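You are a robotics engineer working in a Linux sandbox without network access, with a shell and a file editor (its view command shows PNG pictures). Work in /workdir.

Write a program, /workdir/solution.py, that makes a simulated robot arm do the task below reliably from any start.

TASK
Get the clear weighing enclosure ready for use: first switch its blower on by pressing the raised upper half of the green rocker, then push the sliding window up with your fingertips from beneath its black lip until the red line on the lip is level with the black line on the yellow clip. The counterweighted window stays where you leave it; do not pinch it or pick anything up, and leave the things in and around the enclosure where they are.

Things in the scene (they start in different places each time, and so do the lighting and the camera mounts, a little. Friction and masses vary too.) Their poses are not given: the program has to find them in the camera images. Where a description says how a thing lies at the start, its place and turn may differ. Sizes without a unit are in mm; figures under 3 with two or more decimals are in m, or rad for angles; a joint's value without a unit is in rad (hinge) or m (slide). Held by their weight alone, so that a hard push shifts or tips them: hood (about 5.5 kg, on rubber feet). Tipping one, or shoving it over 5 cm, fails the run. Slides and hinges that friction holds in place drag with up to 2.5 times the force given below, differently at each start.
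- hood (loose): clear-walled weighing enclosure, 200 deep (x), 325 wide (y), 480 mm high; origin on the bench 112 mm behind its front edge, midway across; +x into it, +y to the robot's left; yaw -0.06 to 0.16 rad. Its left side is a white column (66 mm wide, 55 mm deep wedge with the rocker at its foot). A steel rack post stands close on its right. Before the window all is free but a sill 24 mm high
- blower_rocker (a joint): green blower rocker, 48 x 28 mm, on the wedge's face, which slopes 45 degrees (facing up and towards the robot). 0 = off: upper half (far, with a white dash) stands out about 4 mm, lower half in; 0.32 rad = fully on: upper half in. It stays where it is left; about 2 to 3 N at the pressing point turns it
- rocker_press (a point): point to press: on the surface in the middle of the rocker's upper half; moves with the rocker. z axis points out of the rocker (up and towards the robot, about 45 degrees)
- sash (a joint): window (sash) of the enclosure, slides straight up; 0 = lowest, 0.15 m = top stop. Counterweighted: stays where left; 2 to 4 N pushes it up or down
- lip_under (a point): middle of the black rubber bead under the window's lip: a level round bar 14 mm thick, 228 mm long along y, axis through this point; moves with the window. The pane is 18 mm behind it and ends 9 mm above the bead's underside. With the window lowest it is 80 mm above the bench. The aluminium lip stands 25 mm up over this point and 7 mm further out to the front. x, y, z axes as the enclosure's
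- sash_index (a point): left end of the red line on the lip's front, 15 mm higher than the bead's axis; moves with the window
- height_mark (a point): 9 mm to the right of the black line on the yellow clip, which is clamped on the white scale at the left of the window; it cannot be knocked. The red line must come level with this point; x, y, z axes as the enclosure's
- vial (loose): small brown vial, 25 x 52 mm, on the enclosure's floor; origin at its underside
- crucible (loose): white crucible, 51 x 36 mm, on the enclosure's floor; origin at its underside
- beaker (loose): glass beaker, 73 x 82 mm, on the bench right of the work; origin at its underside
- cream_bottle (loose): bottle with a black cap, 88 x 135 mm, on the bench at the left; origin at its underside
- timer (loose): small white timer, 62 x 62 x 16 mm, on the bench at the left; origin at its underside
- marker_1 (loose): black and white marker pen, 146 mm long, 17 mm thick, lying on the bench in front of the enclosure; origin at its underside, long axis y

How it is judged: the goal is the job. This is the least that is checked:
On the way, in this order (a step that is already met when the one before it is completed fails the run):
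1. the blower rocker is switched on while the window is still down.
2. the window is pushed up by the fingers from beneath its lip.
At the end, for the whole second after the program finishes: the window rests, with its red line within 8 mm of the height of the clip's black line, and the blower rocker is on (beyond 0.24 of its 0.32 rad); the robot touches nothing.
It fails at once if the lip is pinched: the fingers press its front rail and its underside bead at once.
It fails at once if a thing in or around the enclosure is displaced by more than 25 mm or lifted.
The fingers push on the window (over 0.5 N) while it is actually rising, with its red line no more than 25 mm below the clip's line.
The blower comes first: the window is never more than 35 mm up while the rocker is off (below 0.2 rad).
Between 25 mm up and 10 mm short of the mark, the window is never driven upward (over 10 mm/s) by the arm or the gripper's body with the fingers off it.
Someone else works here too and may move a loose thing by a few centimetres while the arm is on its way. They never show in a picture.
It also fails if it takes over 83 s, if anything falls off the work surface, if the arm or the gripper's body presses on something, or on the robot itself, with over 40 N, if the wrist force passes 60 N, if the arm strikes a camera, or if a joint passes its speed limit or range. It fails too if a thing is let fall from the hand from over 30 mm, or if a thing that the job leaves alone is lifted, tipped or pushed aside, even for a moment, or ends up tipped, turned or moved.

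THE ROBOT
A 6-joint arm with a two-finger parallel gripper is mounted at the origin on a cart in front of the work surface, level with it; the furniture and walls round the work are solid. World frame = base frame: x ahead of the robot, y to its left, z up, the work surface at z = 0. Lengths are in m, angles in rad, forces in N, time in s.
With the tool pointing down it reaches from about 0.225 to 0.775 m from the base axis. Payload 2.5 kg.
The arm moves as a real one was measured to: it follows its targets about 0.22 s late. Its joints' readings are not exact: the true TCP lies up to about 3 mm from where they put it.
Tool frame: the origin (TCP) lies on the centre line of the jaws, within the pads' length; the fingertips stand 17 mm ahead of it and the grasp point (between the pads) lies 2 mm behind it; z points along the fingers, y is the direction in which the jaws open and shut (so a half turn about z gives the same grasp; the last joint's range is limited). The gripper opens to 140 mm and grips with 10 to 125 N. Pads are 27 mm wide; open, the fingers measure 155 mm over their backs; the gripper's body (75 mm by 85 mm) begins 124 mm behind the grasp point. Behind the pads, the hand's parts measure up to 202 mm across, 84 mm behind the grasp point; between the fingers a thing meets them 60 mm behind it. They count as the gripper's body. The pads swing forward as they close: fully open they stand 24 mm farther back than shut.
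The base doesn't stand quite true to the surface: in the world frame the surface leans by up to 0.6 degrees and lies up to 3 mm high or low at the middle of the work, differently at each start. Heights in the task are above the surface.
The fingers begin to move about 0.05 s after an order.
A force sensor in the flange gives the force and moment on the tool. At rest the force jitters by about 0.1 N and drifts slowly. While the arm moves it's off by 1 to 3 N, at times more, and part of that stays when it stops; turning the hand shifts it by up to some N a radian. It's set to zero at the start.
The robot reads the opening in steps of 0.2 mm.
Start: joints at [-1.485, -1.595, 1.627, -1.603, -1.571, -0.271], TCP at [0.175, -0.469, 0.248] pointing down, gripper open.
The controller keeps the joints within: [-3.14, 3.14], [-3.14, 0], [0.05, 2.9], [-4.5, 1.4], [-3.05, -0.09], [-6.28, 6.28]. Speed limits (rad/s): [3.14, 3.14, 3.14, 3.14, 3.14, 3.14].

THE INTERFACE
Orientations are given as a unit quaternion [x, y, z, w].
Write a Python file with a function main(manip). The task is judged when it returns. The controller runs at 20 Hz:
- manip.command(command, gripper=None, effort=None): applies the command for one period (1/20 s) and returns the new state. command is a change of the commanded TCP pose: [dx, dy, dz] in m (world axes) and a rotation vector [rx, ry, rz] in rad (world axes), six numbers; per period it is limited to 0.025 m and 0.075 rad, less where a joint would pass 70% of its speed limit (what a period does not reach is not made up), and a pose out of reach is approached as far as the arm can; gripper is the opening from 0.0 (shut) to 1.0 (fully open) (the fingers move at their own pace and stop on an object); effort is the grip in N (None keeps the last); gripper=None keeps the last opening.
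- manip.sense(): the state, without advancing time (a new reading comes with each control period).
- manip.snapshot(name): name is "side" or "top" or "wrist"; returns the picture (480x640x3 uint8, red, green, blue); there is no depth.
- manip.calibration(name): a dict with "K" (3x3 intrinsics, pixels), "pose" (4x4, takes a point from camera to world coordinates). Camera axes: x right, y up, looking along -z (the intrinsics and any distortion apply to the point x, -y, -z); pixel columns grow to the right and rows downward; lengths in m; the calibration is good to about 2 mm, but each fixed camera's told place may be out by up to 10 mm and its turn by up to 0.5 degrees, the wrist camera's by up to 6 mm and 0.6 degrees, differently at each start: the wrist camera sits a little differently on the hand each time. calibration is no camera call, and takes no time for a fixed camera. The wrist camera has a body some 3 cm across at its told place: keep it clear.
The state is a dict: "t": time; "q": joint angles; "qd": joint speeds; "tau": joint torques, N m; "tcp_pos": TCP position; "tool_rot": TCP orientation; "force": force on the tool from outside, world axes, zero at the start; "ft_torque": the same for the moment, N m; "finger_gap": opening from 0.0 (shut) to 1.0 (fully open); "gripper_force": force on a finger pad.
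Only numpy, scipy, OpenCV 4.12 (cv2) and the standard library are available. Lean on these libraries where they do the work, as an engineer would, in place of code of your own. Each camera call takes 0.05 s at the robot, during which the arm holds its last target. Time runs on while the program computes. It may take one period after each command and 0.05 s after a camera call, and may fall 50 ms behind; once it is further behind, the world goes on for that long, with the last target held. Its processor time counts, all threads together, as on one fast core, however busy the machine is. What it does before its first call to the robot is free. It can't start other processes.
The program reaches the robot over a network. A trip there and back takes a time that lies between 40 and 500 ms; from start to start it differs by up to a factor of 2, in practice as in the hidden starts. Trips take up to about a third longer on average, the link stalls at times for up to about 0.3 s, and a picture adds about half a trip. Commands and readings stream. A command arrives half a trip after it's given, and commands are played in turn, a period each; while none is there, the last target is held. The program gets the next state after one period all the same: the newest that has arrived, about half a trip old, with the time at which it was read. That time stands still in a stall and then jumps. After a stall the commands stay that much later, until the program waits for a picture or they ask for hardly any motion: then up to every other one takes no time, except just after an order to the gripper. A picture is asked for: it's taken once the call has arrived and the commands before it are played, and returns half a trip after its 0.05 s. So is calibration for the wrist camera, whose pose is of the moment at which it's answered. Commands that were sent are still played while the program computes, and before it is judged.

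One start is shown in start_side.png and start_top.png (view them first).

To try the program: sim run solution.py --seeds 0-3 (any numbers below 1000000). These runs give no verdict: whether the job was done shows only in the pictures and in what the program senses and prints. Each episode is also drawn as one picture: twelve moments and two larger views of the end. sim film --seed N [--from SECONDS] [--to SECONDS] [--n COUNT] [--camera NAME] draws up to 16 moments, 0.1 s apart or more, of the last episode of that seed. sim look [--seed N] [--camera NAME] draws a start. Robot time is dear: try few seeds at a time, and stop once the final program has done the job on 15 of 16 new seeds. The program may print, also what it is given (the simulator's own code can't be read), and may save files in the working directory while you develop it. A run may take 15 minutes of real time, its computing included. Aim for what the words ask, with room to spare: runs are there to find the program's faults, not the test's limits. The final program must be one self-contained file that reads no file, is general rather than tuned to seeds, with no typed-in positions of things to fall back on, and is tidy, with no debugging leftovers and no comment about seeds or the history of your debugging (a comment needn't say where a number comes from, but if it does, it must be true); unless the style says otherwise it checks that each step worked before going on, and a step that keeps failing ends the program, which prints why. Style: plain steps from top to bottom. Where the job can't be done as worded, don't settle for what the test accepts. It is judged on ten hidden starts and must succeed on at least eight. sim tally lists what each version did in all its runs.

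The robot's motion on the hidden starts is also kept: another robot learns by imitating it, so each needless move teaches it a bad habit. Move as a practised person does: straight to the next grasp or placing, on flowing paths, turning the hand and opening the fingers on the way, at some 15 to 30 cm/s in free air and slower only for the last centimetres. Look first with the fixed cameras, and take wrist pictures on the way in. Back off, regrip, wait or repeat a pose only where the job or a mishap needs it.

View /workdir/start_side.png

View /workdir/start_top.png

```bash
cd /workdir; ls -la; sim --help; nproc; python -c "import cv2,scipy;print(cv2.__version__,scipy.__version__)"
```

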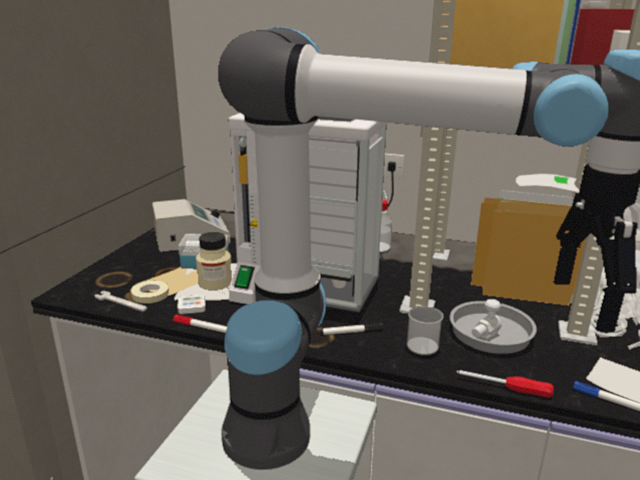

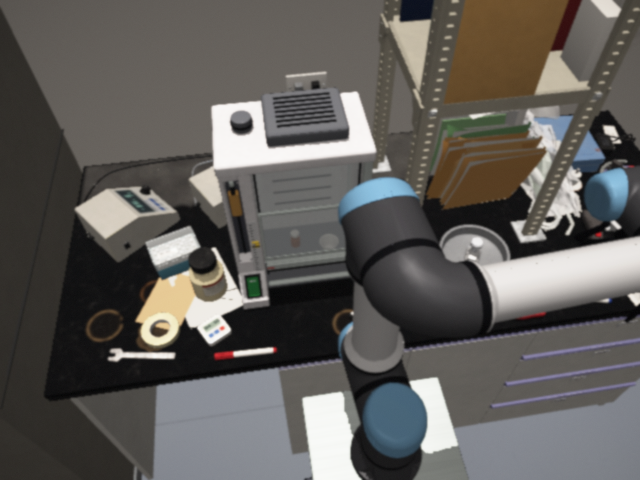

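```text
total 812
drwxr-xr-x  3 agent agent   4096 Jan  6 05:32 .
drwxr-xr-x 23 root  root    4096 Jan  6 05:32 ..
drwxr-xr-x  2 agent agent   4096 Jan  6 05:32 pics
-rw-r--r--  1 agent agent 449506 Jan  1  1970 start_side.png
-rw-r--r--  1 agent agent 366336 Jan  1  1970 start_top.png
usage: sim [-h] {run,look,film,tally} ...

positional arguments:
  {run,look,film,tally}

options:
  -h, --help            show this help message and exit
4
4.12.0 1.16.1
```

```bash
cd /workdir; sim run --help; sim look --help; sim film --help; ls pics
cat > probe.py <<'E'
import numpy as np, cv2, pickle, os, time
def main(m):
    np.set_printoptions(precision=4,suppress=True)
    s=m.sense(); print(s)
    for n in ['side','top','wrist']:
        c=m.calibration(n); print(n,c)
        im=m.snapshot(n); print(m.sense()['t'])
        cv2.imwrite(f'p0_{n}.png',im[...,::-1])
E
sim run probe.py --seeds 0; ls . pics
```

```text
usage: sim run [-h] [--seeds SEEDS] [--film] program

positional arguments:
  program

options:
  -h, --help     show this help message and exit
  --seeds SEEDS
  --film
usage: sim look [-h] [--seed SEED] [--camera CAMERA]

options:
  -h, --help       show this help message and exit
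  --seed SEED
  --camera CAMERA
usage: sim film [-h] [--seed SEED] [--from START] [--to STOP] [--n N]
                [--camera CAMERA]

options:
  -h, --help       show this help message and exit
  --seed SEED
  --from START
  --to STOP
  --n N
  --camera CAMERA
seed 0: ran (2.22 s)
  peaks (forces smoothed over 0.04 s; joint_speed as a share of its limit): {'wrist_N': 0.02, 'joint_speed': 0.0}
  printed:
    {'t': 0.0, 'q': array([-1.4853, -1.5945,  1.6272, -1.6035, -1.5708, -0.2713]), 'qd': array([ 0.0004, -0.0002, -0.    , -0.0005, -0.    , -0.0002]), 'tau': array([ -0.083 , -22.3084, -23.7197,  -2.656 ,  -0.0025,   0.0032]), 'tcp_pos': array([ 0.1746, -0.4685,  0.2482]), 'tool_rot': array([ 0.8214, -0.5704, -0.    ,  0.    ]), 'force': array([0., 0., 0.]), 'ft_torque': array([-0.    , -0.0006,  0.0003]), 'gripper_force': 0.0, 'finger_gap': 0.9997499999999999}
    side {'K': array([[553.7858,   0.    , 323.4187],
           [  0.    , 553.7858, 245.4434],
           [  0.    ,   0.    ,   1.    ]]), 'pose': array([[ 0.2886,  0.4004, -0.8697, -0.6816],
           [-0.957 ,  0.094 , -0.2743, -0.3065],
           [-0.028 ,  0.9115,  0.4103,  0.681 ],
           [ 0.    ,  0.    ,  0.    ,  1.    ]])}
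    0.1833
    top {'K': array([[533.2665,   0.    , 324.3199],
           [  0.    , 533.2665, 238.4938],
           [  0.    ,   0.    ,   1.    ]]), 'pose': array([[-0.1445,  0.775 , -0.6153, -0.32  ],
           [-0.9895, -0.1142,  0.0886,  0.1969],
           [-0.0017,  0.6216,  0.7833,  1.1767],
           [ 0.    ,  0.    ,  0.    ,  1.    ]])}
    0.4583
    wrist {'K': array([[533.5736,   0.    , 325.5169],
           [  0.    , 533.5736, 245.8534],
           [  0.    ,   0.    ,   1.    ]]), 'pose': array([[-0.9369,  0.3389,  0.0853,  0.1977],
           [-0.3495, -0.9089, -0.2275, -0.5456],
           [ 0.0004, -0.243 ,  0.97  ,  0.4555],
           [ 0.    ,  0.    ,  0.    ,  1.    ]])}
    0.8333
1 run
.:
p0_side.png
p0_top.png
p0_wrist.png
pics
probe.py
start_side.png
start_top.png

pics:
```

```bash
cd /workdir; for s in 1 2 3 4 5 6; do sim look --seed $s --camera top; sim look --seed $s --camera side; done; ls pics; sim look --seed 1
```

View /workdir/p0_wrist.png

```text
picture: /workdir/pics/look_1.png
picture: /workdir/pics/look_2.png
picture: /workdir/pics/look_3.png
picture: /workdir/pics/look_4.png
picture: /workdir/pics/look_5.png
picture: /workdir/pics/look_6.png
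picture: /workdir/pics/look_7.png
picture: /workdir/pics/look_8.png
picture: /workdir/pics/look_9.png
picture: /workdir/pics/look_10.png
picture: /workdir/pics/look_11.png
picture: /workdir/pics/look_12.png
look_1.png
look_10.png
look_11.png
look_12.png
look_2.png
look_3.png
look_4.png
look_5.png
look_6.png
look_7.png
look_8.png
look_9.png
picture: /workdir/pics/look_13.png
```

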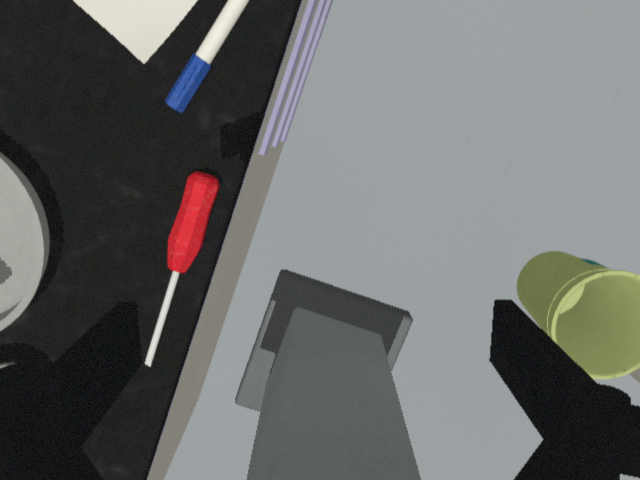

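```bash
cd /workdir; python -c "
import cv2,numpy as np
for k,nm in ((1,'tops'),(2,'sides')):
  ims=[cv2.imread(f'pics/look_{i}.png') for i in range(k,13,2)];print(ims[0].shape)
  cv2.imwrite(nm+'.png',np.vstack([np.hstack(ims[:3]),np.hstack(ims[3:])]))
"
```

View /workdir/tops.png

View /workdir/sides.png

```text
(480, 640, 3)
(480, 640, 3)
```

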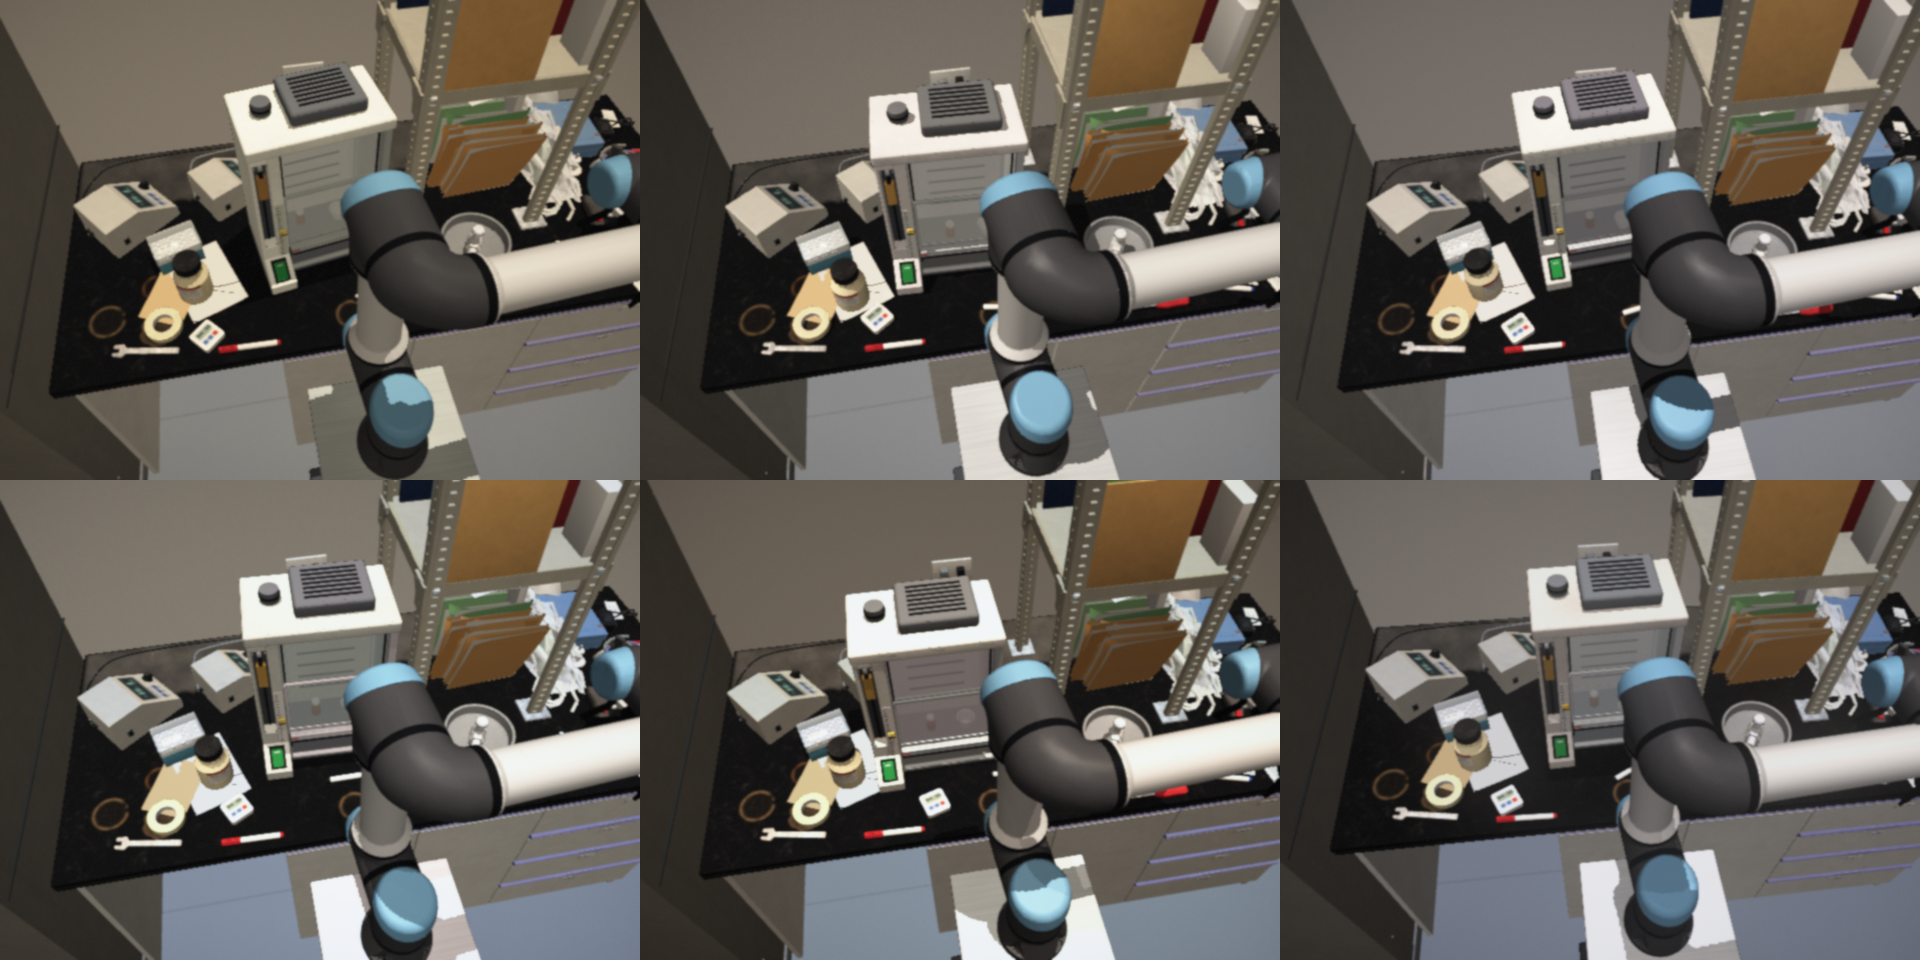

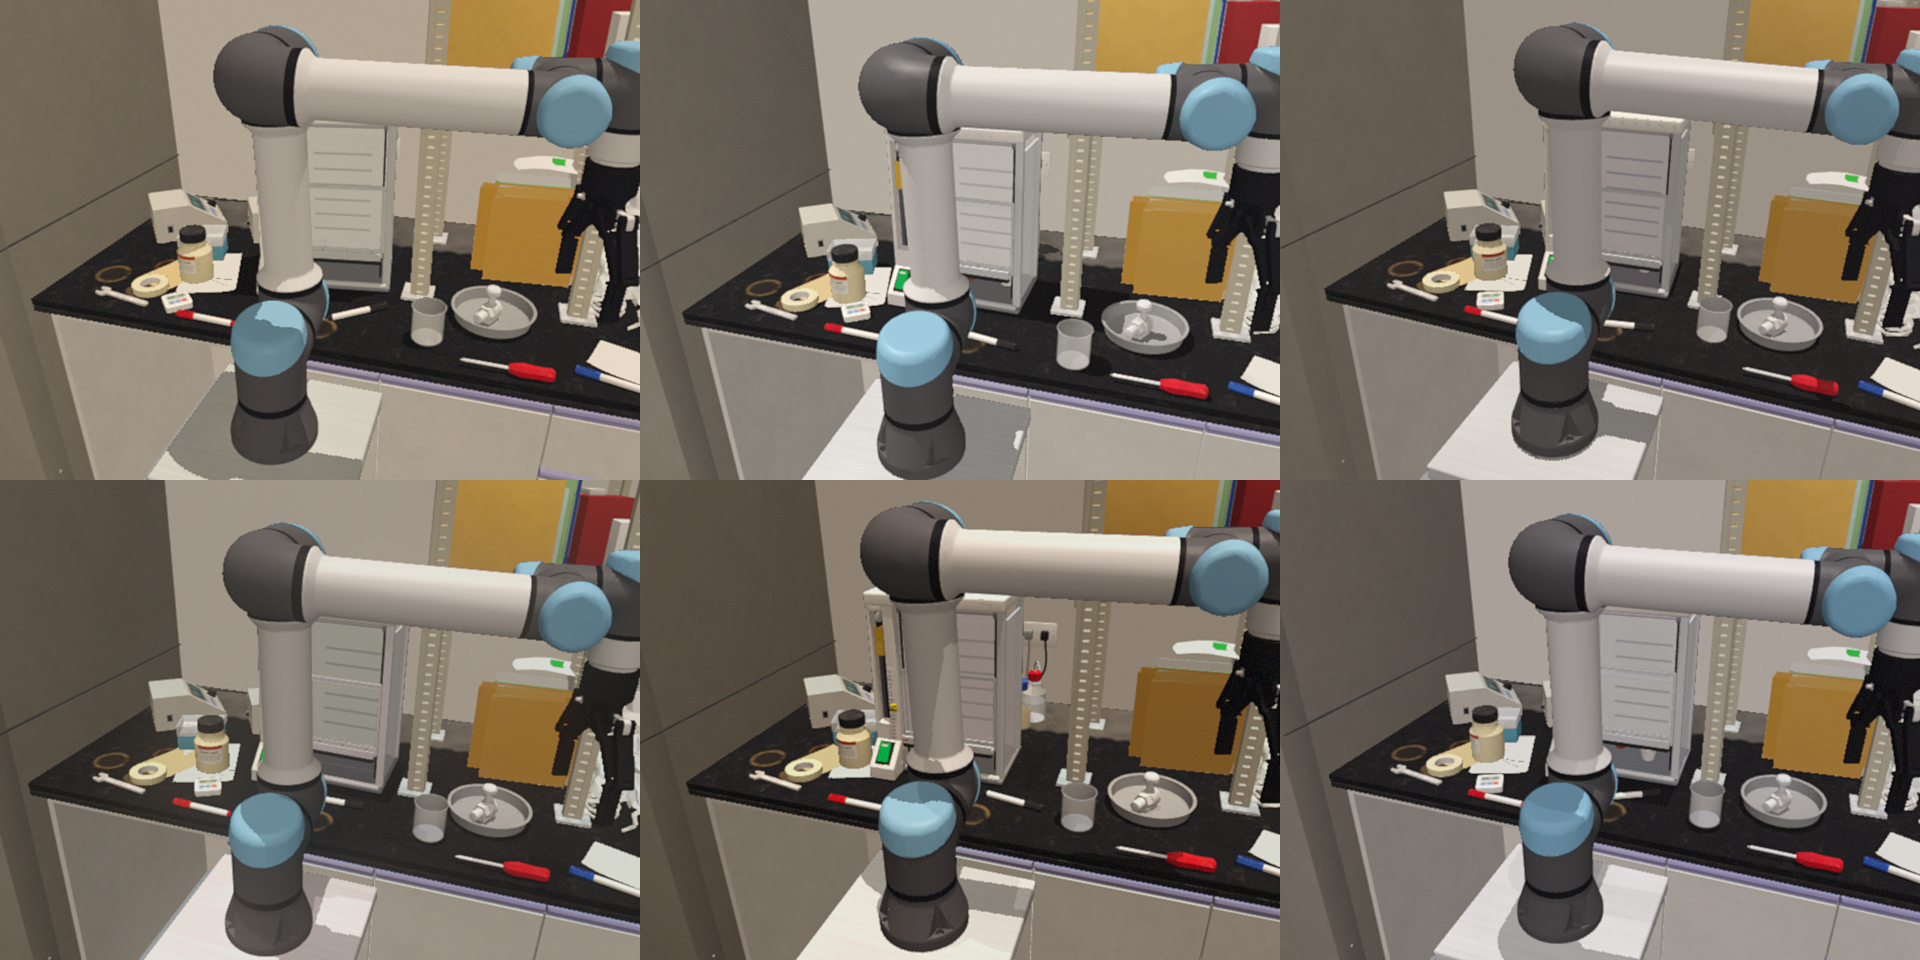

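```bash
cd /workdir; cat > kin.py <<'E'
import numpy as np
from scipy.spatial.transform import Rotation as R
d=[.1625,0,0,.1333,.0997,.0996];a=[0,-.425,-.3922,0,0,0];al=[np.pi/2,0,0,np.pi/2,-np.pi/2,0]
def fks(q,base=np.pi):
    T=np.eye(4);T[:3,:3]=R.from_euler('z',base).as_matrix();o=[]
    for i in range(6):
        c,s=np.cos(q[i]),np.sin(q[i]);ca,sa=np.cos(al[i]),np.sin(al[i])
        T=T@np.array([[c,-s*ca,s*sa,a[i]*c],[s,c*ca,-c*sa,a[i]*s],[0,sa,ca,d[i]],[0,0,0,1]]);o.append(T)
    return o
if __name__=='__main__':
    np.set_printoptions(precision=4,suppress=True)
    q=[-1.4853, -1.5945,  1.6272, -1.6035, -1.5708, -0.2713]
    print(fks(q)[-1]); Rt=R.from_quat([0.8214, -0.5704,0,0]).as_matrix();print(Rt)
    P=np.array([[-0.9369,0.3389,0.0853,0.1977],[-0.3495,-0.9089,-0.2275,-0.5456],[0.0004,-0.243,0.97,0.4555],[0,0,0,1]])
    T=np.eye(4);T[:3,:3]=Rt;T[:3,3]=[0.1746,-0.4685,0.2482];print(np.linalg.inv(T)@P)
    K=np.array([[533.27,0,324.3],[0,533.27,238.5],[0,0,1]]);P=np.array([[-0.1445,0.775,-0.6153,-0.32],[-0.9895,-0.1142,0.0886,0.1969],[-0.0017,0.6216,0.7833,1.1767]])
    def bp(u,v,z):
        r=P[:3,:3]@(np.linalg.inv(K)@[u,v,1]*[1,-1,-1]);return P[:3,3]+r*(z-P[2,3])/r[2]
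    for p in [(254,286,.045),(212,107,.48),(358,93,.48),(375,152,.48),(215,167,.48),(256,308,0),(208,285,0),(50,397,0)]: print(p,bp(*p))
E
python kin.py; python -c "
import cv2
im=cv2.imread('p0_top.png');cv2.imwrite('c.png',cv2.resize(im[70:340,170:400],None,fx=4,fy=4,interpolation=cv2.INTER_CUBIC))"
```

View /workdir/c.png

```text
[[-0.937  -0.3493 -0.      0.1739]
 [-0.3493  0.937  -0.     -0.4685]
 [ 0.     -0.     -1.      0.475 ]
 [ 0.      0.      0.      1.    ]]
[[ 0.3493 -0.937   0.    ]
 [-0.937  -0.3493 -0.    ]
 [ 0.      0.     -1.    ]]
[[ 0.0002  0.97    0.243   0.0803]
 [ 1.     -0.0001 -0.0005  0.0053]
 [-0.0004  0.243  -0.97   -0.2073]
 [ 0.      0.      0.      1.    ]]
(254, 286, 0.045) [0.443  0.2671 0.045 ]
(212, 107, 0.48) [0.6059 0.2983 0.48  ]
(358, 93, 0.48) [ 0.608 -0.01   0.48 ]
(375, 152, 0.48) [ 0.4223 -0.0084  0.48  ]
(215, 167, 0.48) [0.4257 0.2954 0.48  ]
(256, 308, 0) [0.4056 0.2691 0.    ]
(208, 285, 0) [0.4942 0.3897 0.    ]
(50, 397, 0) [0.2388 0.7496 0.    ]
```

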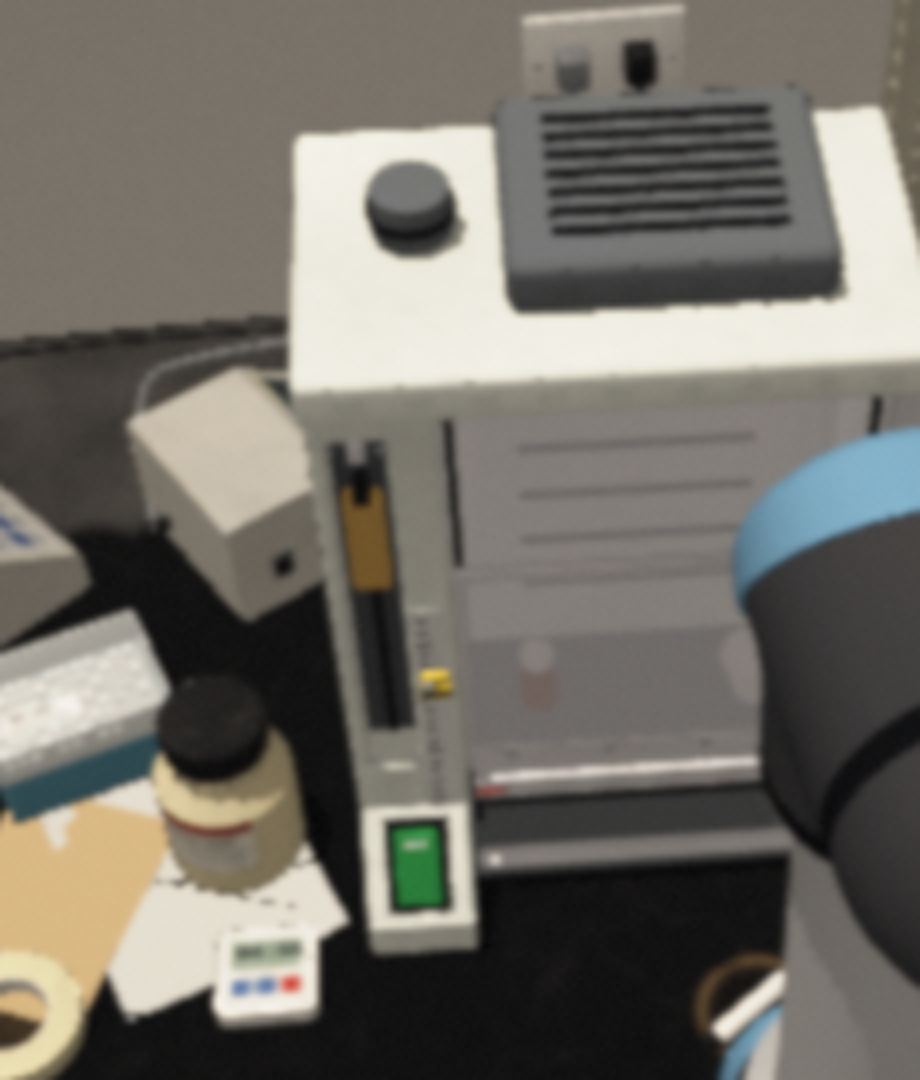

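```bash
cd /workdir; cat > kin.py <<'E'
import numpy as np
from scipy.spatial.transform import Rotation as R
from scipy.optimize import least_squares
def tr(p=(0,0,0),r=(0,0,0)):
    T=np.eye(4);T[:3,3]=p;T[:3,:3]=R.from_rotvec(r).as_matrix();return T
H=np.pi/2
def links(q):
    s=tr((0,0,.163),(0,0,q[0]))
    u=s@tr((0,.138,0),(0,H+q[1],0))
    f=u@tr((0,-.131,.425),(0,q[2],0))
    w1=f@tr((0,0,.392),(0,H+q[3],0))
    w2=w1@tr((0,.127,0),(0,0,q[4]))
    w3=w2@tr((0,0,.1),(0,q[5],0))
    t=w3@tr((0,.1+.2268,0),(-H,0,0))@tr(r=(0,0,TZ))
    return s,u,f,w1,w2,w3,t
TZ=0
Q0=np.array([-1.4853,-1.5945,1.6272,-1.6035,-1.5708,-0.2713])
_R=links(Q0)[-1][:3,:3].T@R.from_quat([0.8214,-0.5704,0,0]).as_matrix();TZ=np.round(np.arctan2(_R[1,0],_R[0,0])/H)*H
def P(T,p): return T[:3,:3]@np.array(p,float)+T[:3,3]
def caps(q):
    s,u,f,w1,w2,w3,t=links(q)
    return dict(base=(np.zeros(3),np.array([0,0,.05]),.078),sh=(P(s,(0,0,-.1)),P(s,(0,0,.02)),.06),u0=(P(u,(0,-.1,0)),P(u,(0,.02,0)),.06),u1=(P(u,(0,0,0)),P(u,(0,0,.4)),.05),
     f0=(P(f,(0,.02,0)),P(f,(0,.14,0)),.055),f1=(P(f,(0,0,.01)),P(f,(0,0,.39)),.038),w1=(P(w1,(0,-.02,0)),P(w1,(0,.12,0)),.04),
     w2=(P(w2,(0,0,-.01)),P(w2,(0,0,.11)),.04),w2b=(P(w2,(0,-.02,.1)),P(w2,(0,.06,.1)),.04),g=(P(t,(0,0,-.23)),P(t,(0,0,-.13)),.045),
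     kn=(P(t,(0,-.045,-.11)),P(t,(0,.045,-.11)),.02),cam=(P(t,(.08,0,-.21)),P(t,(.08,0,-.2)),.025))
def sd(a,b):
    A=np.linspace(a[0],a[1],25);B=np.linspace(b[0],b[1],25)
    return np.linalg.norm(A[:,None]-B,axis=2).min()-a[2]-b[2]
def clear(q):
    c=caps(q);o=[]
    for a in ('w1','w2','w2b','g','cam','kn'):
        for b in ('base','sh','u0','u1'): o.append((sd(c[a],c[b]),a+'-'+b))
        o.append((min(c[a][0][2],c[a][1][2])-c[a][2],a+'-table'))
    for a in ('g','cam','kn','w2b'): o.append((sd(c[a],c['f1'])+(.02 if a=='w2b' else 0),a+'-f1'))
    for b in ('base','sh'): o.append((sd(c['f1'],c[b]),'f1-'+b))
    return min(o)
def rot(yaw,pitch,roll=0): return R.from_euler('ZYZ',[yaw,H+pitch,np.pi+roll])
def ik(p,r,q0):
    def f(q):
        T=links(q)[-1];return np.r_[T[:3,3]-p,.3*(R.from_matrix(T[:3,:3])*r.inv()).as_rotvec()]
    s=least_squares(f,q0);return s.x,np.abs(s.fun).max()
if __name__=='__main__':
    np.set_printoptions(precision=2,suppress=True)
    print(links(Q0)[-1],TZ,rot(0,.5).as_matrix())
    for p in [(.42,.27,.06),(.47,.2,.06),(.44,.10,.06),(.44,.04,.06),(.44,.04,.2),(.5,.04,.06)]:
      print(p)
      for yaw in (0,-20,-35,-50):
        for pit in (20,30,40):
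            q,e=ik(np.array(p),rot(np.radians(yaw),np.radians(pit)),np.array([.5,-1.5,2.3,-2.6,-1,0]))
            c=clear(q);print('  ',yaw,pit,'eff %.0f'%np.degrees(np.arctan(np.tan(np.radians(pit))/np.cos(np.radians(yaw)))),q,'%.3f %.3f'%(e,c[0]),c[1])
E
python kin.py
```

```text
[[ 0.35 -0.94 -0.    0.17]
 [-0.94 -0.35 -0.   -0.47]
 [ 0.    0.   -1.    0.25]
 [ 0.    0.    0.    1.  ]] -1.5707963267948966 [[ 0.48  0.    0.88]
 [ 0.   -1.    0.  ]
 [ 0.88  0.   -0.48]]
(0.42, 0.27, 0.06)
   0 20 eff 20 [ 0.7  -0.79  2.57 -4.48 -2.22  0.28] 0.000 0.032 w2-table
   0 30 eff 30 [ 0.64 -1.06  2.62 -4.07 -2.12  0.36] 0.000 0.065 g-f1
   0 40 eff 40 [ 0.58 -1.32  2.6  -3.63 -2.    0.4 ] 0.000 0.076 g-f1
   -20 20 eff 21 [ 0.89 -0.9   2.38 -3.78 -2.66  0.78] 0.000 0.031 g-f1
   -20 30 eff 32 [ 0.83  1.08  3.87 -7.11 -2.5   0.88] 0.000 0.043 g-f1
   -20 40 eff 42 [ 0.75 -1.3   2.4  -3.17 -2.32  0.9 ] 0.000 0.055 g-f1
   -35 20 eff 24 [ 0.92 -1.03  2.24 -2.87 -2.79  1.47] 0.000 0.027 g-f1
   -35 30 eff 35 [ 0.87 -1.17  2.24 -2.8  -2.61  1.4 ] 0.000 0.037 g-f1
   -35 40 eff 46 [ 0.8  -1.28  2.23 -2.71 -2.43  1.32] 0.000 0.049 g-f1
   -50 20 eff 30 [ 0.91 -1.05  1.97 -1.96 -2.74  2.13] 0.000 -0.002 cam-f1
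   -50 30 eff 42 [ 0.87 -1.15  2.01 -2.16 -2.59  1.9 ] 0.000 0.014 cam-f1
   -50 40 eff 53 [ 0.8  -1.23  2.04 -2.25 -2.44  1.73] 0.000 0.028 cam-f1
(0.47, 0.2, 0.06)
   0 20 eff 20 [ 0.34 -0.73  2.65 -4.68 -1.89  0.12] 0.000 0.029 w2-table
   0 30 eff 30 [ 0.31 -1.04  2.68 -4.24 -1.84  0.16] 0.000 0.066 w2b-u1
   0 40 eff 40 [ 0.27 -1.32  2.65 -3.75 -1.78  0.18] 0.000 0.091 w2-u1
   -20 20 eff 21 [ 0.65 -0.84  2.44 -4.15 -2.48  0.49] 0.000 0.033 g-f1
   -20 30 eff 32 [ 0.59  1.17  3.8  -7.33 -2.34  0.6 ] 0.000 0.053 g-f1
   -20 40 eff 42 [ 0.51 -1.29  2.47 -3.41 -2.19  0.64] 0.000 0.063 g-f1
   -35 20 eff 24 [ 0.73 -0.93  2.31 -3.51 -2.73  0.97] 0.000 0.030 g-f1
   -35 30 eff 35 [ 0.68  1.02  3.95 -6.99 -2.55  1.04] 0.000 0.040 g-f1
   -35 40 eff 46 [ 0.6  -1.28  2.32 -3.01 -2.37  1.04] 0.000 0.052 g-f1
   -50 20 eff 30 [ 0.75 -1.05  2.13 -2.52 -2.79  1.71] 0.000 0.028 g-f1
   -50 30 eff 42 [ 0.7   0.84  4.14 -6.56 -2.62  1.57] 0.000 0.032 g-f1
   -50 40 eff 53 [ 0.63 -1.25  2.14 -2.54 -2.44  1.47] 0.000 0.048 g-f1
(0.44, 0.1, 0.06)
   0 20 eff 20 [-1.56 -1.95  3.63 -3.28 -0.35 -1.54] 0.000 -0.011 w2-u0
   0 30 eff 30 [-0.24 -0.75  2.96 -4.81 -1.37 -0.12] 0.000 -0.063 w2b-u1
   0 40 eff 40 [-0.19 -1.43  2.89 -3.9  -1.43 -0.12] 0.000 -0.001 w2-u0
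   -20 20 eff 21 [ 0.38 -4.68  3.61 -1.62 -2.25  0.3 ] 0.000 -0.003 f1-base
   -20 30 eff 32 [-1.76 -1.97  3.95 -3.83 -0.55 -1.26] 0.000 0.073 w2b-f1
   -20 40 eff 42 [-1.9  -3.88  2.24  0.05 -0.7  -1.54] 0.000 0.093 w2b-f1
   -35 20 eff 24 [ 0.56 -4.88  3.75 -1.26 -2.62  0.68] 0.000 0.037 g-f1
   -35 30 eff 35 [-1.83 -2.12  4.14 -4.13 -0.62 -0.94] 0.000 0.062 w2b-f1
   -35 40 eff 46 [-1.93 -3.92  2.08 -0.02 -0.73 -1.19] 0.000 0.093 w2b-f1
   -50 20 eff 30 [ 0.61 -5.14  3.87 -0.53 -2.78  1.33] 0.000 0.027 g-f1
   -50 30 eff 42 [-1.92 -2.24  4.34 -4.38 -0.72 -0.71] 0.000 0.056 w2b-f1
   -50 40 eff 53 [-2.   -3.91  1.91 -0.05 -0.81 -0.93] 0.000 0.094 w2b-f1
(0.44, 0.04, 0.06)
   0 20 eff 20 [-1.01 -3.4   3.31 -2.45 -0.65 -0.5 ] 0.000 -0.079 w1-sh
   0 30 eff 30 [-0.72 -5.37  3.17 -0.29 -0.96 -0.42] 0.000 -0.085 w2-u1
   0 40 eff 40 [-0.56 -1.53  2.97 -3.8  -1.15 -0.38] 0.000 -0.031 w2-u0
   -20 20 eff 21 [-1.68 -2.19  3.76 -3.71 -0.42 -0.96] 0.000 0.027 w2-u1
   -20 30 eff 32 [ 0.02 -4.93  3.44 -1.1  -1.89  0.19] 0.000 -0.004 f1-base
   -20 40 eff 42 [-0.04 -1.4   2.81 -3.83 -1.8   0.2 ] 0.000 0.029 w2-u0
   -35 20 eff 24 [ 0.37 -4.76  3.66 -1.46 -2.46  0.47] 0.000 0.022 f1-base
   -35 30 eff 35 [ 0.29 -5.05  3.6  -0.95 -2.32  0.56] 0.000 0.053 f1-base
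   -35 40 eff 46 [ 0.2  -1.39  2.67 -3.53 -2.16  0.59] 0.000 0.065 g-f1
   -50 20 eff 30 [ 0.47 -4.99  3.78 -0.91 -2.73  0.98] 0.000 0.030 g-f1
   -50 30 eff 42 [ 0.41 -5.21  3.76 -0.58 -2.55  1.03] 0.000 0.040 g-f1
   -50 40 eff 53 [ 0.31 -1.4   2.51 -3.11 -2.36  1.01] 0.000 0.052 g-f1
(0.44, 0.04, 0.2)
   0 20 eff 20 [-1.01 -0.87  3.29 -4.96 -0.65 -0.5 ] 0.000 -0.049 w1-sh
   0 30 eff 30 [-0.72 -2.49  2.85 -2.84 -0.96 -0.42] 0.000 0.006 w1-sh
   0 40 eff 40 [-0.56 -2.36  2.68 -2.68 -1.15 -0.38] 0.000 0.071 w1-sh
   -20 20 eff 21 [-1.68 -3.9   2.49 -0.73 -0.42 -0.96] 0.000 0.087 g-u0
   -20 30 eff 32 [ 0.02 -1.92  2.73 -3.4  -1.89  0.19] 0.000 0.056 w1-sh
   -20 40 eff 42 [-0.04 -2.07  2.61 -2.96 -1.8   0.2 ] 0.000 0.091 g-f1
   -35 20 eff 24 [-1.8  -3.97  2.31 -0.7  -0.51 -0.71] 0.000 0.092 w2b-f1
   -35 30 eff 35 [ 0.29 -1.74  2.58 -3.23 -2.32  0.56] 0.000 0.055 g-f1
   -35 40 eff 46 [ 0.2  -1.9   2.49 -2.85 -2.16  0.59] 0.000 0.066 g-f1
   -50 20 eff 30 [-1.92 -3.95  2.1  -0.66 -0.62 -0.53] 0.000 0.093 w2b-f1
   -50 30 eff 42 [ 0.41 -1.66  2.41 -2.78 -2.55  1.03] 0.000 0.041 g-f1
   -50 40 eff 53 [ 0.31 -1.77  2.34 -2.56 -2.36  1.01] 0.000 0.053 g-f1
(0.5, 0.04, 0.06)
   0 20 eff 20 [-0.54 -4.45  3.46 -1.75 -1.06 -0.2 ] 0.000 -0.071 f1-base
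   0 30 eff 30 [-0.47 -4.93  3.43 -1.07 -1.17 -0.25] 0.000 -0.005 f1-base
   0 40 eff 40 [-0.4  -1.39  2.78 -3.79 -1.27 -0.27] 0.000 0.043 w2-u0
   -20 20 eff 21 [-1.99 -4.13  2.35  0.41 -0.36 -1.77] 0.000 0.059 g-table
   -20 30 eff 32 [ 0.01 -1.04  2.69 -4.24 -1.88  0.19] 0.000 0.063 w2b-u1
   -20 40 eff 42 [-2.22 -3.77  2.17  0.37 -0.75 -2.02] 0.000 0.091 w2b-f1
   -35 20 eff 24 [ 0.3  -4.86  3.79 -1.54 -2.4   0.41] 0.000 0.037 w2-table
   -35 30 eff 35 [ 0.24 -1.08  2.54 -3.89 -2.28  0.51] 0.000 0.056 g-f1
   -35 40 eff 46 [-2.19 -3.84  2.02  0.25 -0.7  -1.58] 0.000 0.092 w2b-f1
   -50 20 eff 30 [-2.07 -4.19  1.94 -0.11 -0.51 -0.72] 0.000 0.054 w2-table
   -50 30 eff 42 [ 0.35 -1.12  2.39 -3.38 -2.52  0.94] 0.000 0.042 g-f1
   -50 40 eff 53 [-2.21 -3.85  1.85  0.16 -0.73 -1.22] 0.000 0.093 w2b-f1
```

```bash
cd /workdir; python - <<'E'
import re
s=open('kin.py').read()
s=s.replace("s=least_squares(f,q0)","s=least_squares(f,q0,bounds=([-3.14,-3.14,.05,-4.5,-3.05,-6.28],[3.14,0,2.9,1.4,-.09,6.28]))")
s=s[:s.index("if __name__")]
open('kin.py','w').write(s)
E
cat > t1.py <<'E'
from kin import *
np.set_printoptions(precision=2,suppress=True)
for p in [(.44,.17,.06),(.44,.12,.06),(.44,.08,.06),(.40,.14,.07),(.48,.08,.06),(.44,.12,.2),(.38,.14,.2),(.32,.28,.2)]:
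  print(p)
  for yaw in (-10,-20,-30,-40):
    for pit in (25,30,35):
        q,e=ik(np.array(p),rot(np.radians(yaw),np.radians(pit)),np.array([.5,-1.2,2.5,-3.6,-2.2,0.5]))
        c=clear(q);print('  ',yaw,pit,'eff %.0f'%np.degrees(np.arctan(np.tan(np.radians(pit))/np.cos(np.radians(yaw)))),q,'%.3f %.3f'%(e,c[0]),c[1])
E
python t1.py
```

```text
(0.44, 0.17, 0.06)
   -10 25 eff 25 [ 0.45 -0.89  2.69 -4.41 -2.13  0.3 ] 0.000 0.049 g-f1
   -10 30 eff 30 [ 0.42 -1.05  2.7  -4.18 -2.08  0.33] 0.000 0.064 g-f1
   -10 35 eff 35 [ 0.39 -1.21  2.7  -3.94 -2.02  0.35] 0.000 0.074 w2-u1
   -20 25 eff 26 [ 0.6  -0.96  2.58 -4.09 -2.4   0.53] 0.000 0.042 g-f1
   -20 30 eff 32 [ 0.56 -1.1   2.6  -3.89 -2.32  0.57] 0.000 0.053 g-f1
   -20 35 eff 37 [ 0.52 -1.23  2.6  -3.69 -2.25  0.59] 0.000 0.059 g-f1
   -30 25 eff 28 [ 0.67 -1.02  2.49 -3.7  -2.58  0.82] 0.000 0.038 g-f1
   -30 30 eff 34 [ 0.64 -1.14  2.5  -3.53 -2.49  0.86] 0.000 0.044 g-f1
   -30 35 eff 39 [ 0.6  -1.25  2.5  -3.37 -2.4   0.87] 0.000 0.049 g-f1
   -40 25 eff 31 [ 0.71 -1.1   2.39 -3.19 -2.68  1.2 ] 0.000 0.033 g-f1
   -40 30 eff 37 [ 0.68 -1.19  2.39 -3.1  -2.59  1.2 ] 0.000 0.038 g-f1
   -40 35 eff 42 [ 0.64 -1.27  2.39 -3.01 -2.49  1.18] 0.000 0.044 g-f1
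(0.44, 0.12, 0.06)
   -10 25 eff 25 [ 0.26 -0.91  2.77 -4.5  -1.97  0.21] 0.008 0.018 w2b-u1
   -10 30 eff 30 [ 0.2  -0.99  2.8  -4.4  -1.89  0.19] 0.000 0.019 w2b-u1
   -10 35 eff 35 [ 0.17 -1.2   2.8  -4.1  -1.85  0.2 ] 0.000 0.037 w2-u0
   -20 25 eff 26 [ 0.43 -0.91  2.68 -4.33 -2.26  0.39] 0.000 0.042 g-f1
   -20 30 eff 32 [ 0.39 -1.07  2.7  -4.1  -2.19  0.43] 0.000 0.058 g-f1
   -20 35 eff 37 [ 0.35 -1.23  2.7  -3.87 -2.13  0.45] 0.000 0.067 g-f1
   -30 25 eff 28 [ 0.55 -0.99  2.58 -3.96 -2.49  0.66] 0.000 0.039 g-f1
   -30 30 eff 34 [ 0.51 -1.13  2.6  -3.77 -2.41  0.69] 0.000 0.048 g-f1
   -30 35 eff 39 [ 0.46 -1.26  2.6  -3.58 -2.32  0.72] 0.000 0.054 g-f1
   -40 25 eff 31 [ 0.61 -1.07  2.49 -3.5  -2.63  1.  ] 0.000 0.035 g-f1
   -40 30 eff 37 [ 0.57 -1.18  2.49 -3.36 -2.54  1.01] 0.000 0.041 g-f1
   -40 35 eff 42 [ 0.53 -1.28  2.49 -3.23 -2.45  1.01] 0.000 0.046 g-f1
(0.44, 0.08, 0.06)
   -10 25 eff 25 [ 0.07 -0.97  2.83 -4.5  -1.82  0.12] 0.018 -0.000 w2b-u1
   -10 30 eff 30 [-0.01 -0.97  2.87 -4.5  -1.72  0.08] 0.004 -0.012 w2b-u1
   -10 35 eff 35 [-0.04 -1.17  2.88 -4.23 -1.68  0.08] 0.000 0.007 w2-u0
   -20 25 eff 26 [ 0.26 -0.87  2.75 -4.5  -2.12  0.29] 0.001 0.026 w2b-u1
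   -20 30 eff 32 [ 0.22 -1.03  2.77 -4.28 -2.06  0.31] 0.000 0.040 w2b-u1
   -20 35 eff 37 [ 0.18 -1.22  2.77 -4.01 -2.    0.33] 0.000 0.047 w2-u0
   -30 25 eff 28 [ 0.42 -0.95  2.65 -4.17 -2.39  0.53] 0.000 0.039 g-f1
   -30 30 eff 34 [ 0.38 -1.1   2.67 -3.96 -2.32  0.56] 0.000 0.052 g-f1
   -30 35 eff 39 [ 0.33 -1.25  2.67 -3.74 -2.24  0.58] 0.000 0.060 g-f1
   -40 25 eff 31 [ 0.5  -1.03  2.55 -3.75 -2.58  0.83] 0.000 0.037 g-f1
   -40 30 eff 37 [ 0.47 -1.16  2.56 -3.57 -2.49  0.86] 0.000 0.043 g-f1
   -40 35 eff 42 [ 0.42 -1.28  2.56 -3.41 -2.4   0.87] 0.000 0.049 g-f1
(0.4, 0.14, 0.07)
   -10 25 eff 25 [ 0.43 -0.92  2.81 -4.5  -2.12  0.29] 0.005 0.008 w2b-u1
   -10 30 eff 30 [ 0.36 -1.06  2.84 -4.34 -2.03  0.29] 0.000 0.015 w2b-u1
   -10 35 eff 35 [ 0.32 -1.29  2.84 -4.02 -1.97  0.3 ] 0.000 0.020 w2-u0
   -20 25 eff 26 [ 0.58 -0.98  2.71 -4.21 -2.39  0.52] 0.000 0.038 g-f1
   -20 30 eff 32 [ 0.54 -1.15  2.73 -3.98 -2.31  0.55] 0.000 0.052 g-f1
   -20 35 eff 37 [ 0.49 -1.32  2.73 -3.74 -2.23  0.57] 0.000 0.060 g-f1
   -30 25 eff 28 [ 0.68 -1.08  2.62 -3.76 -2.58  0.83] 0.000 0.037 g-f1
   -30 30 eff 34 [ 0.64 -1.23  2.63 -3.58 -2.49  0.86] 0.000 0.044 g-f1
   -30 35 eff 39 [ 0.59 -1.36  2.62 -3.4  -2.4   0.86] 0.000 0.050 g-f1
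   -40 25 eff 31 [ 0.72 -1.19  2.52 -3.21 -2.68  1.22] 0.000 0.033 g-f1
   -40 30 eff 37 [ 0.68 -1.29  2.52 -3.11 -2.59  1.2 ] 0.000 0.038 g-f1
   -40 35 eff 42 [ 0.64 -1.38  2.51 -3.02 -2.49  1.18] 0.000 0.044 g-f1
(0.48, 0.08, 0.06)
   -10 25 eff 25 [ 0.02 -0.92  2.76 -4.5  -1.76  0.09] 0.009 0.021 w2b-u1
   -10 30 eff 30 [-0.02 -1.    2.78 -4.4  -1.7   0.08] 0.000 0.024 w2b-u1
   -10 35 eff 35 [-0.04 -1.19  2.77 -4.11 -1.68  0.08] 0.000 0.048 w2-u0
   -20 25 eff 26 [ 0.22 -0.9   2.67 -4.41 -2.08  0.26] 0.000 0.054 g-f1
   -20 30 eff 32 [ 0.19 -1.05  2.68 -4.18 -2.03  0.29] 0.000 0.068 g-f1
   -20 35 eff 37 [ 0.16 -1.2   2.68 -3.94 -1.98  0.31] 0.000 0.077 g-f1
   -30 25 eff 28 [ 0.36 -0.95  2.56 -4.12 -2.35  0.48] 0.000 0.045 g-f1
   -30 30 eff 34 [ 0.33 -1.09  2.58 -3.92 -2.28  0.52] 0.000 0.055 g-f1
   -30 35 eff 39 [ 0.29 -1.21  2.58 -3.71 -2.21  0.55] 0.000 0.062 g-f1
   -40 25 eff 31 [ 0.45 -1.    2.47 -3.76 -2.54  0.75] 0.000 0.040 g-f1
   -40 30 eff 37 [ 0.41 -1.12  2.48 -3.58 -2.46  0.79] 0.000 0.045 g-f1
   -40 35 eff 42 [ 0.37 -1.23  2.48 -3.42 -2.37  0.81] 0.000 0.051 g-f1
(0.44, 0.12, 0.2)
   -10 25 eff 25 [ 0.23 -1.73  2.75 -3.69 -1.93  0.18] 0.000 0.053 w1-sh
   -10 30 eff 30 [ 0.2  -1.87  2.7  -3.42 -1.89  0.19] 0.000 0.068 w1-sh
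   -10 35 eff 35 [ 0.17 -1.96  2.65 -3.19 -1.85  0.2 ] 0.000 0.087 g-f1
   -20 25 eff 26 [ 0.43 -1.62  2.64 -3.58 -2.26  0.39] 0.000 0.058 g-f1
   -20 30 eff 32 [ 0.39 -1.75  2.61 -3.34 -2.19  0.43] 0.000 0.063 g-f1
   -20 35 eff 37 [ 0.35 -1.84  2.56 -3.12 -2.13  0.45] 0.000 0.068 g-f1
   -30 25 eff 28 [ 0.55 -1.57  2.53 -3.33 -2.49  0.66] 0.000 0.044 g-f1
   -30 30 eff 34 [ 0.51 -1.67  2.5  -3.13 -2.41  0.69] 0.000 0.049 g-f1
   -30 35 eff 39 [ 0.46 -1.75  2.46 -2.95 -2.32  0.72] 0.000 0.055 g-f1
   -40 25 eff 31 [ 0.61 -1.54  2.41 -2.95 -2.63  1.  ] 0.000 0.036 g-f1
   -40 30 eff 37 [ 0.57 -1.62  2.38 -2.81 -2.54  1.01] 0.000 0.041 g-f1
   -40 35 eff 42 [ 0.53 -1.69  2.35 -2.68 -2.45  1.01] 0.000 0.047 g-f1
(0.38, 0.14, 0.2)
   -10 25 eff 25 [ 0.45 -1.83  2.8  -3.58 -2.13  0.3 ] 0.000 0.032 w1-sh
   -10 30 eff 30 [ 0.4  -1.99  2.75 -3.3  -2.06  0.32] 0.000 0.048 w1-sh
   -10 35 eff 35 [ 0.36 -2.09  2.69 -3.06 -2.    0.33] 0.000 0.069 w1-sh
   -20 25 eff 26 [ 0.63 -1.72  2.68 -3.4  -2.43  0.57] 0.000 0.048 g-f1
   -20 30 eff 32 [ 0.59 -1.85  2.65 -3.16 -2.34  0.6 ] 0.000 0.053 g-f1
   -20 35 eff 37 [ 0.53 -1.95  2.6  -2.96 -2.26  0.61] 0.000 0.060 g-f1
   -30 25 eff 28 [ 0.72 -1.68  2.57 -3.05 -2.6   0.9 ] 0.000 0.037 g-f1
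   -30 30 eff 34 [ 0.68 -1.78  2.53 -2.88 -2.51  0.92] 0.000 0.043 g-f1
   -30 35 eff 39 [ 0.63 -1.86  2.5  -2.73 -2.42  0.91] 0.000 0.049 g-f1
   -40 25 eff 31 [ 0.76 -1.67  2.43 -2.57 -2.69  1.31] 0.000 0.033 g-f1
   -40 30 eff 37 [ 0.72 -1.73  2.4  -2.5  -2.6   1.27] 0.000 0.038 g-f1
   -40 35 eff 42 [ 0.68 -1.79  2.37 -2.43 -2.5   1.24] 0.000 0.044 g-f1
(0.32, 0.28, 0.2)
   -10 25 eff 25 [ 1.07 -1.63  2.52 -3.07 -2.6   0.9 ] 0.000 0.037 g-f1
   -10 30 eff 30 [ 1.03 -1.72  2.49 -2.89 -2.51  0.92] 0.000 0.043 g-f1
   -10 35 eff 35 [ 0.98 -1.79  2.45 -2.75 -2.42  0.92] 0.000 0.049 g-f1
   -20 25 eff 26 [ 1.11 -1.61  2.39 -2.59 -2.69  1.3 ] 0.000 0.033 g-f1
   -20 30 eff 32 [ 1.07 -1.67  2.36 -2.51 -2.6   1.27] 0.000 0.038 g-f1
   -20 35 eff 37 [ 1.03 -1.73  2.33 -2.44 -2.5   1.24] 0.000 0.044 g-f1
   -30 25 eff 28 [ 1.11 -1.57  2.22 -2.09 -2.7   1.72] 0.000 0.030 cam-f1
   -30 30 eff 34 [ 1.08 -1.61  2.21 -2.11 -2.62  1.63] 0.000 0.036 cam-f1
   -30 35 eff 39 [ 1.04 -1.65  2.19 -2.12 -2.53  1.56] 0.000 0.041 cam-f1
   -40 25 eff 31 [ 1.09 -1.49  2.04 -1.69 -2.66  2.06] 0.000 0.003 cam-f1
   -40 30 eff 37 [ 1.06 -1.53  2.04 -1.77 -2.59  1.94] 0.000 0.011 cam-f1
   -40 35 eff 42 [ 1.03 -1.57  2.04 -1.82 -2.51  1.84] 0.000 0.019 cam-f1
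```

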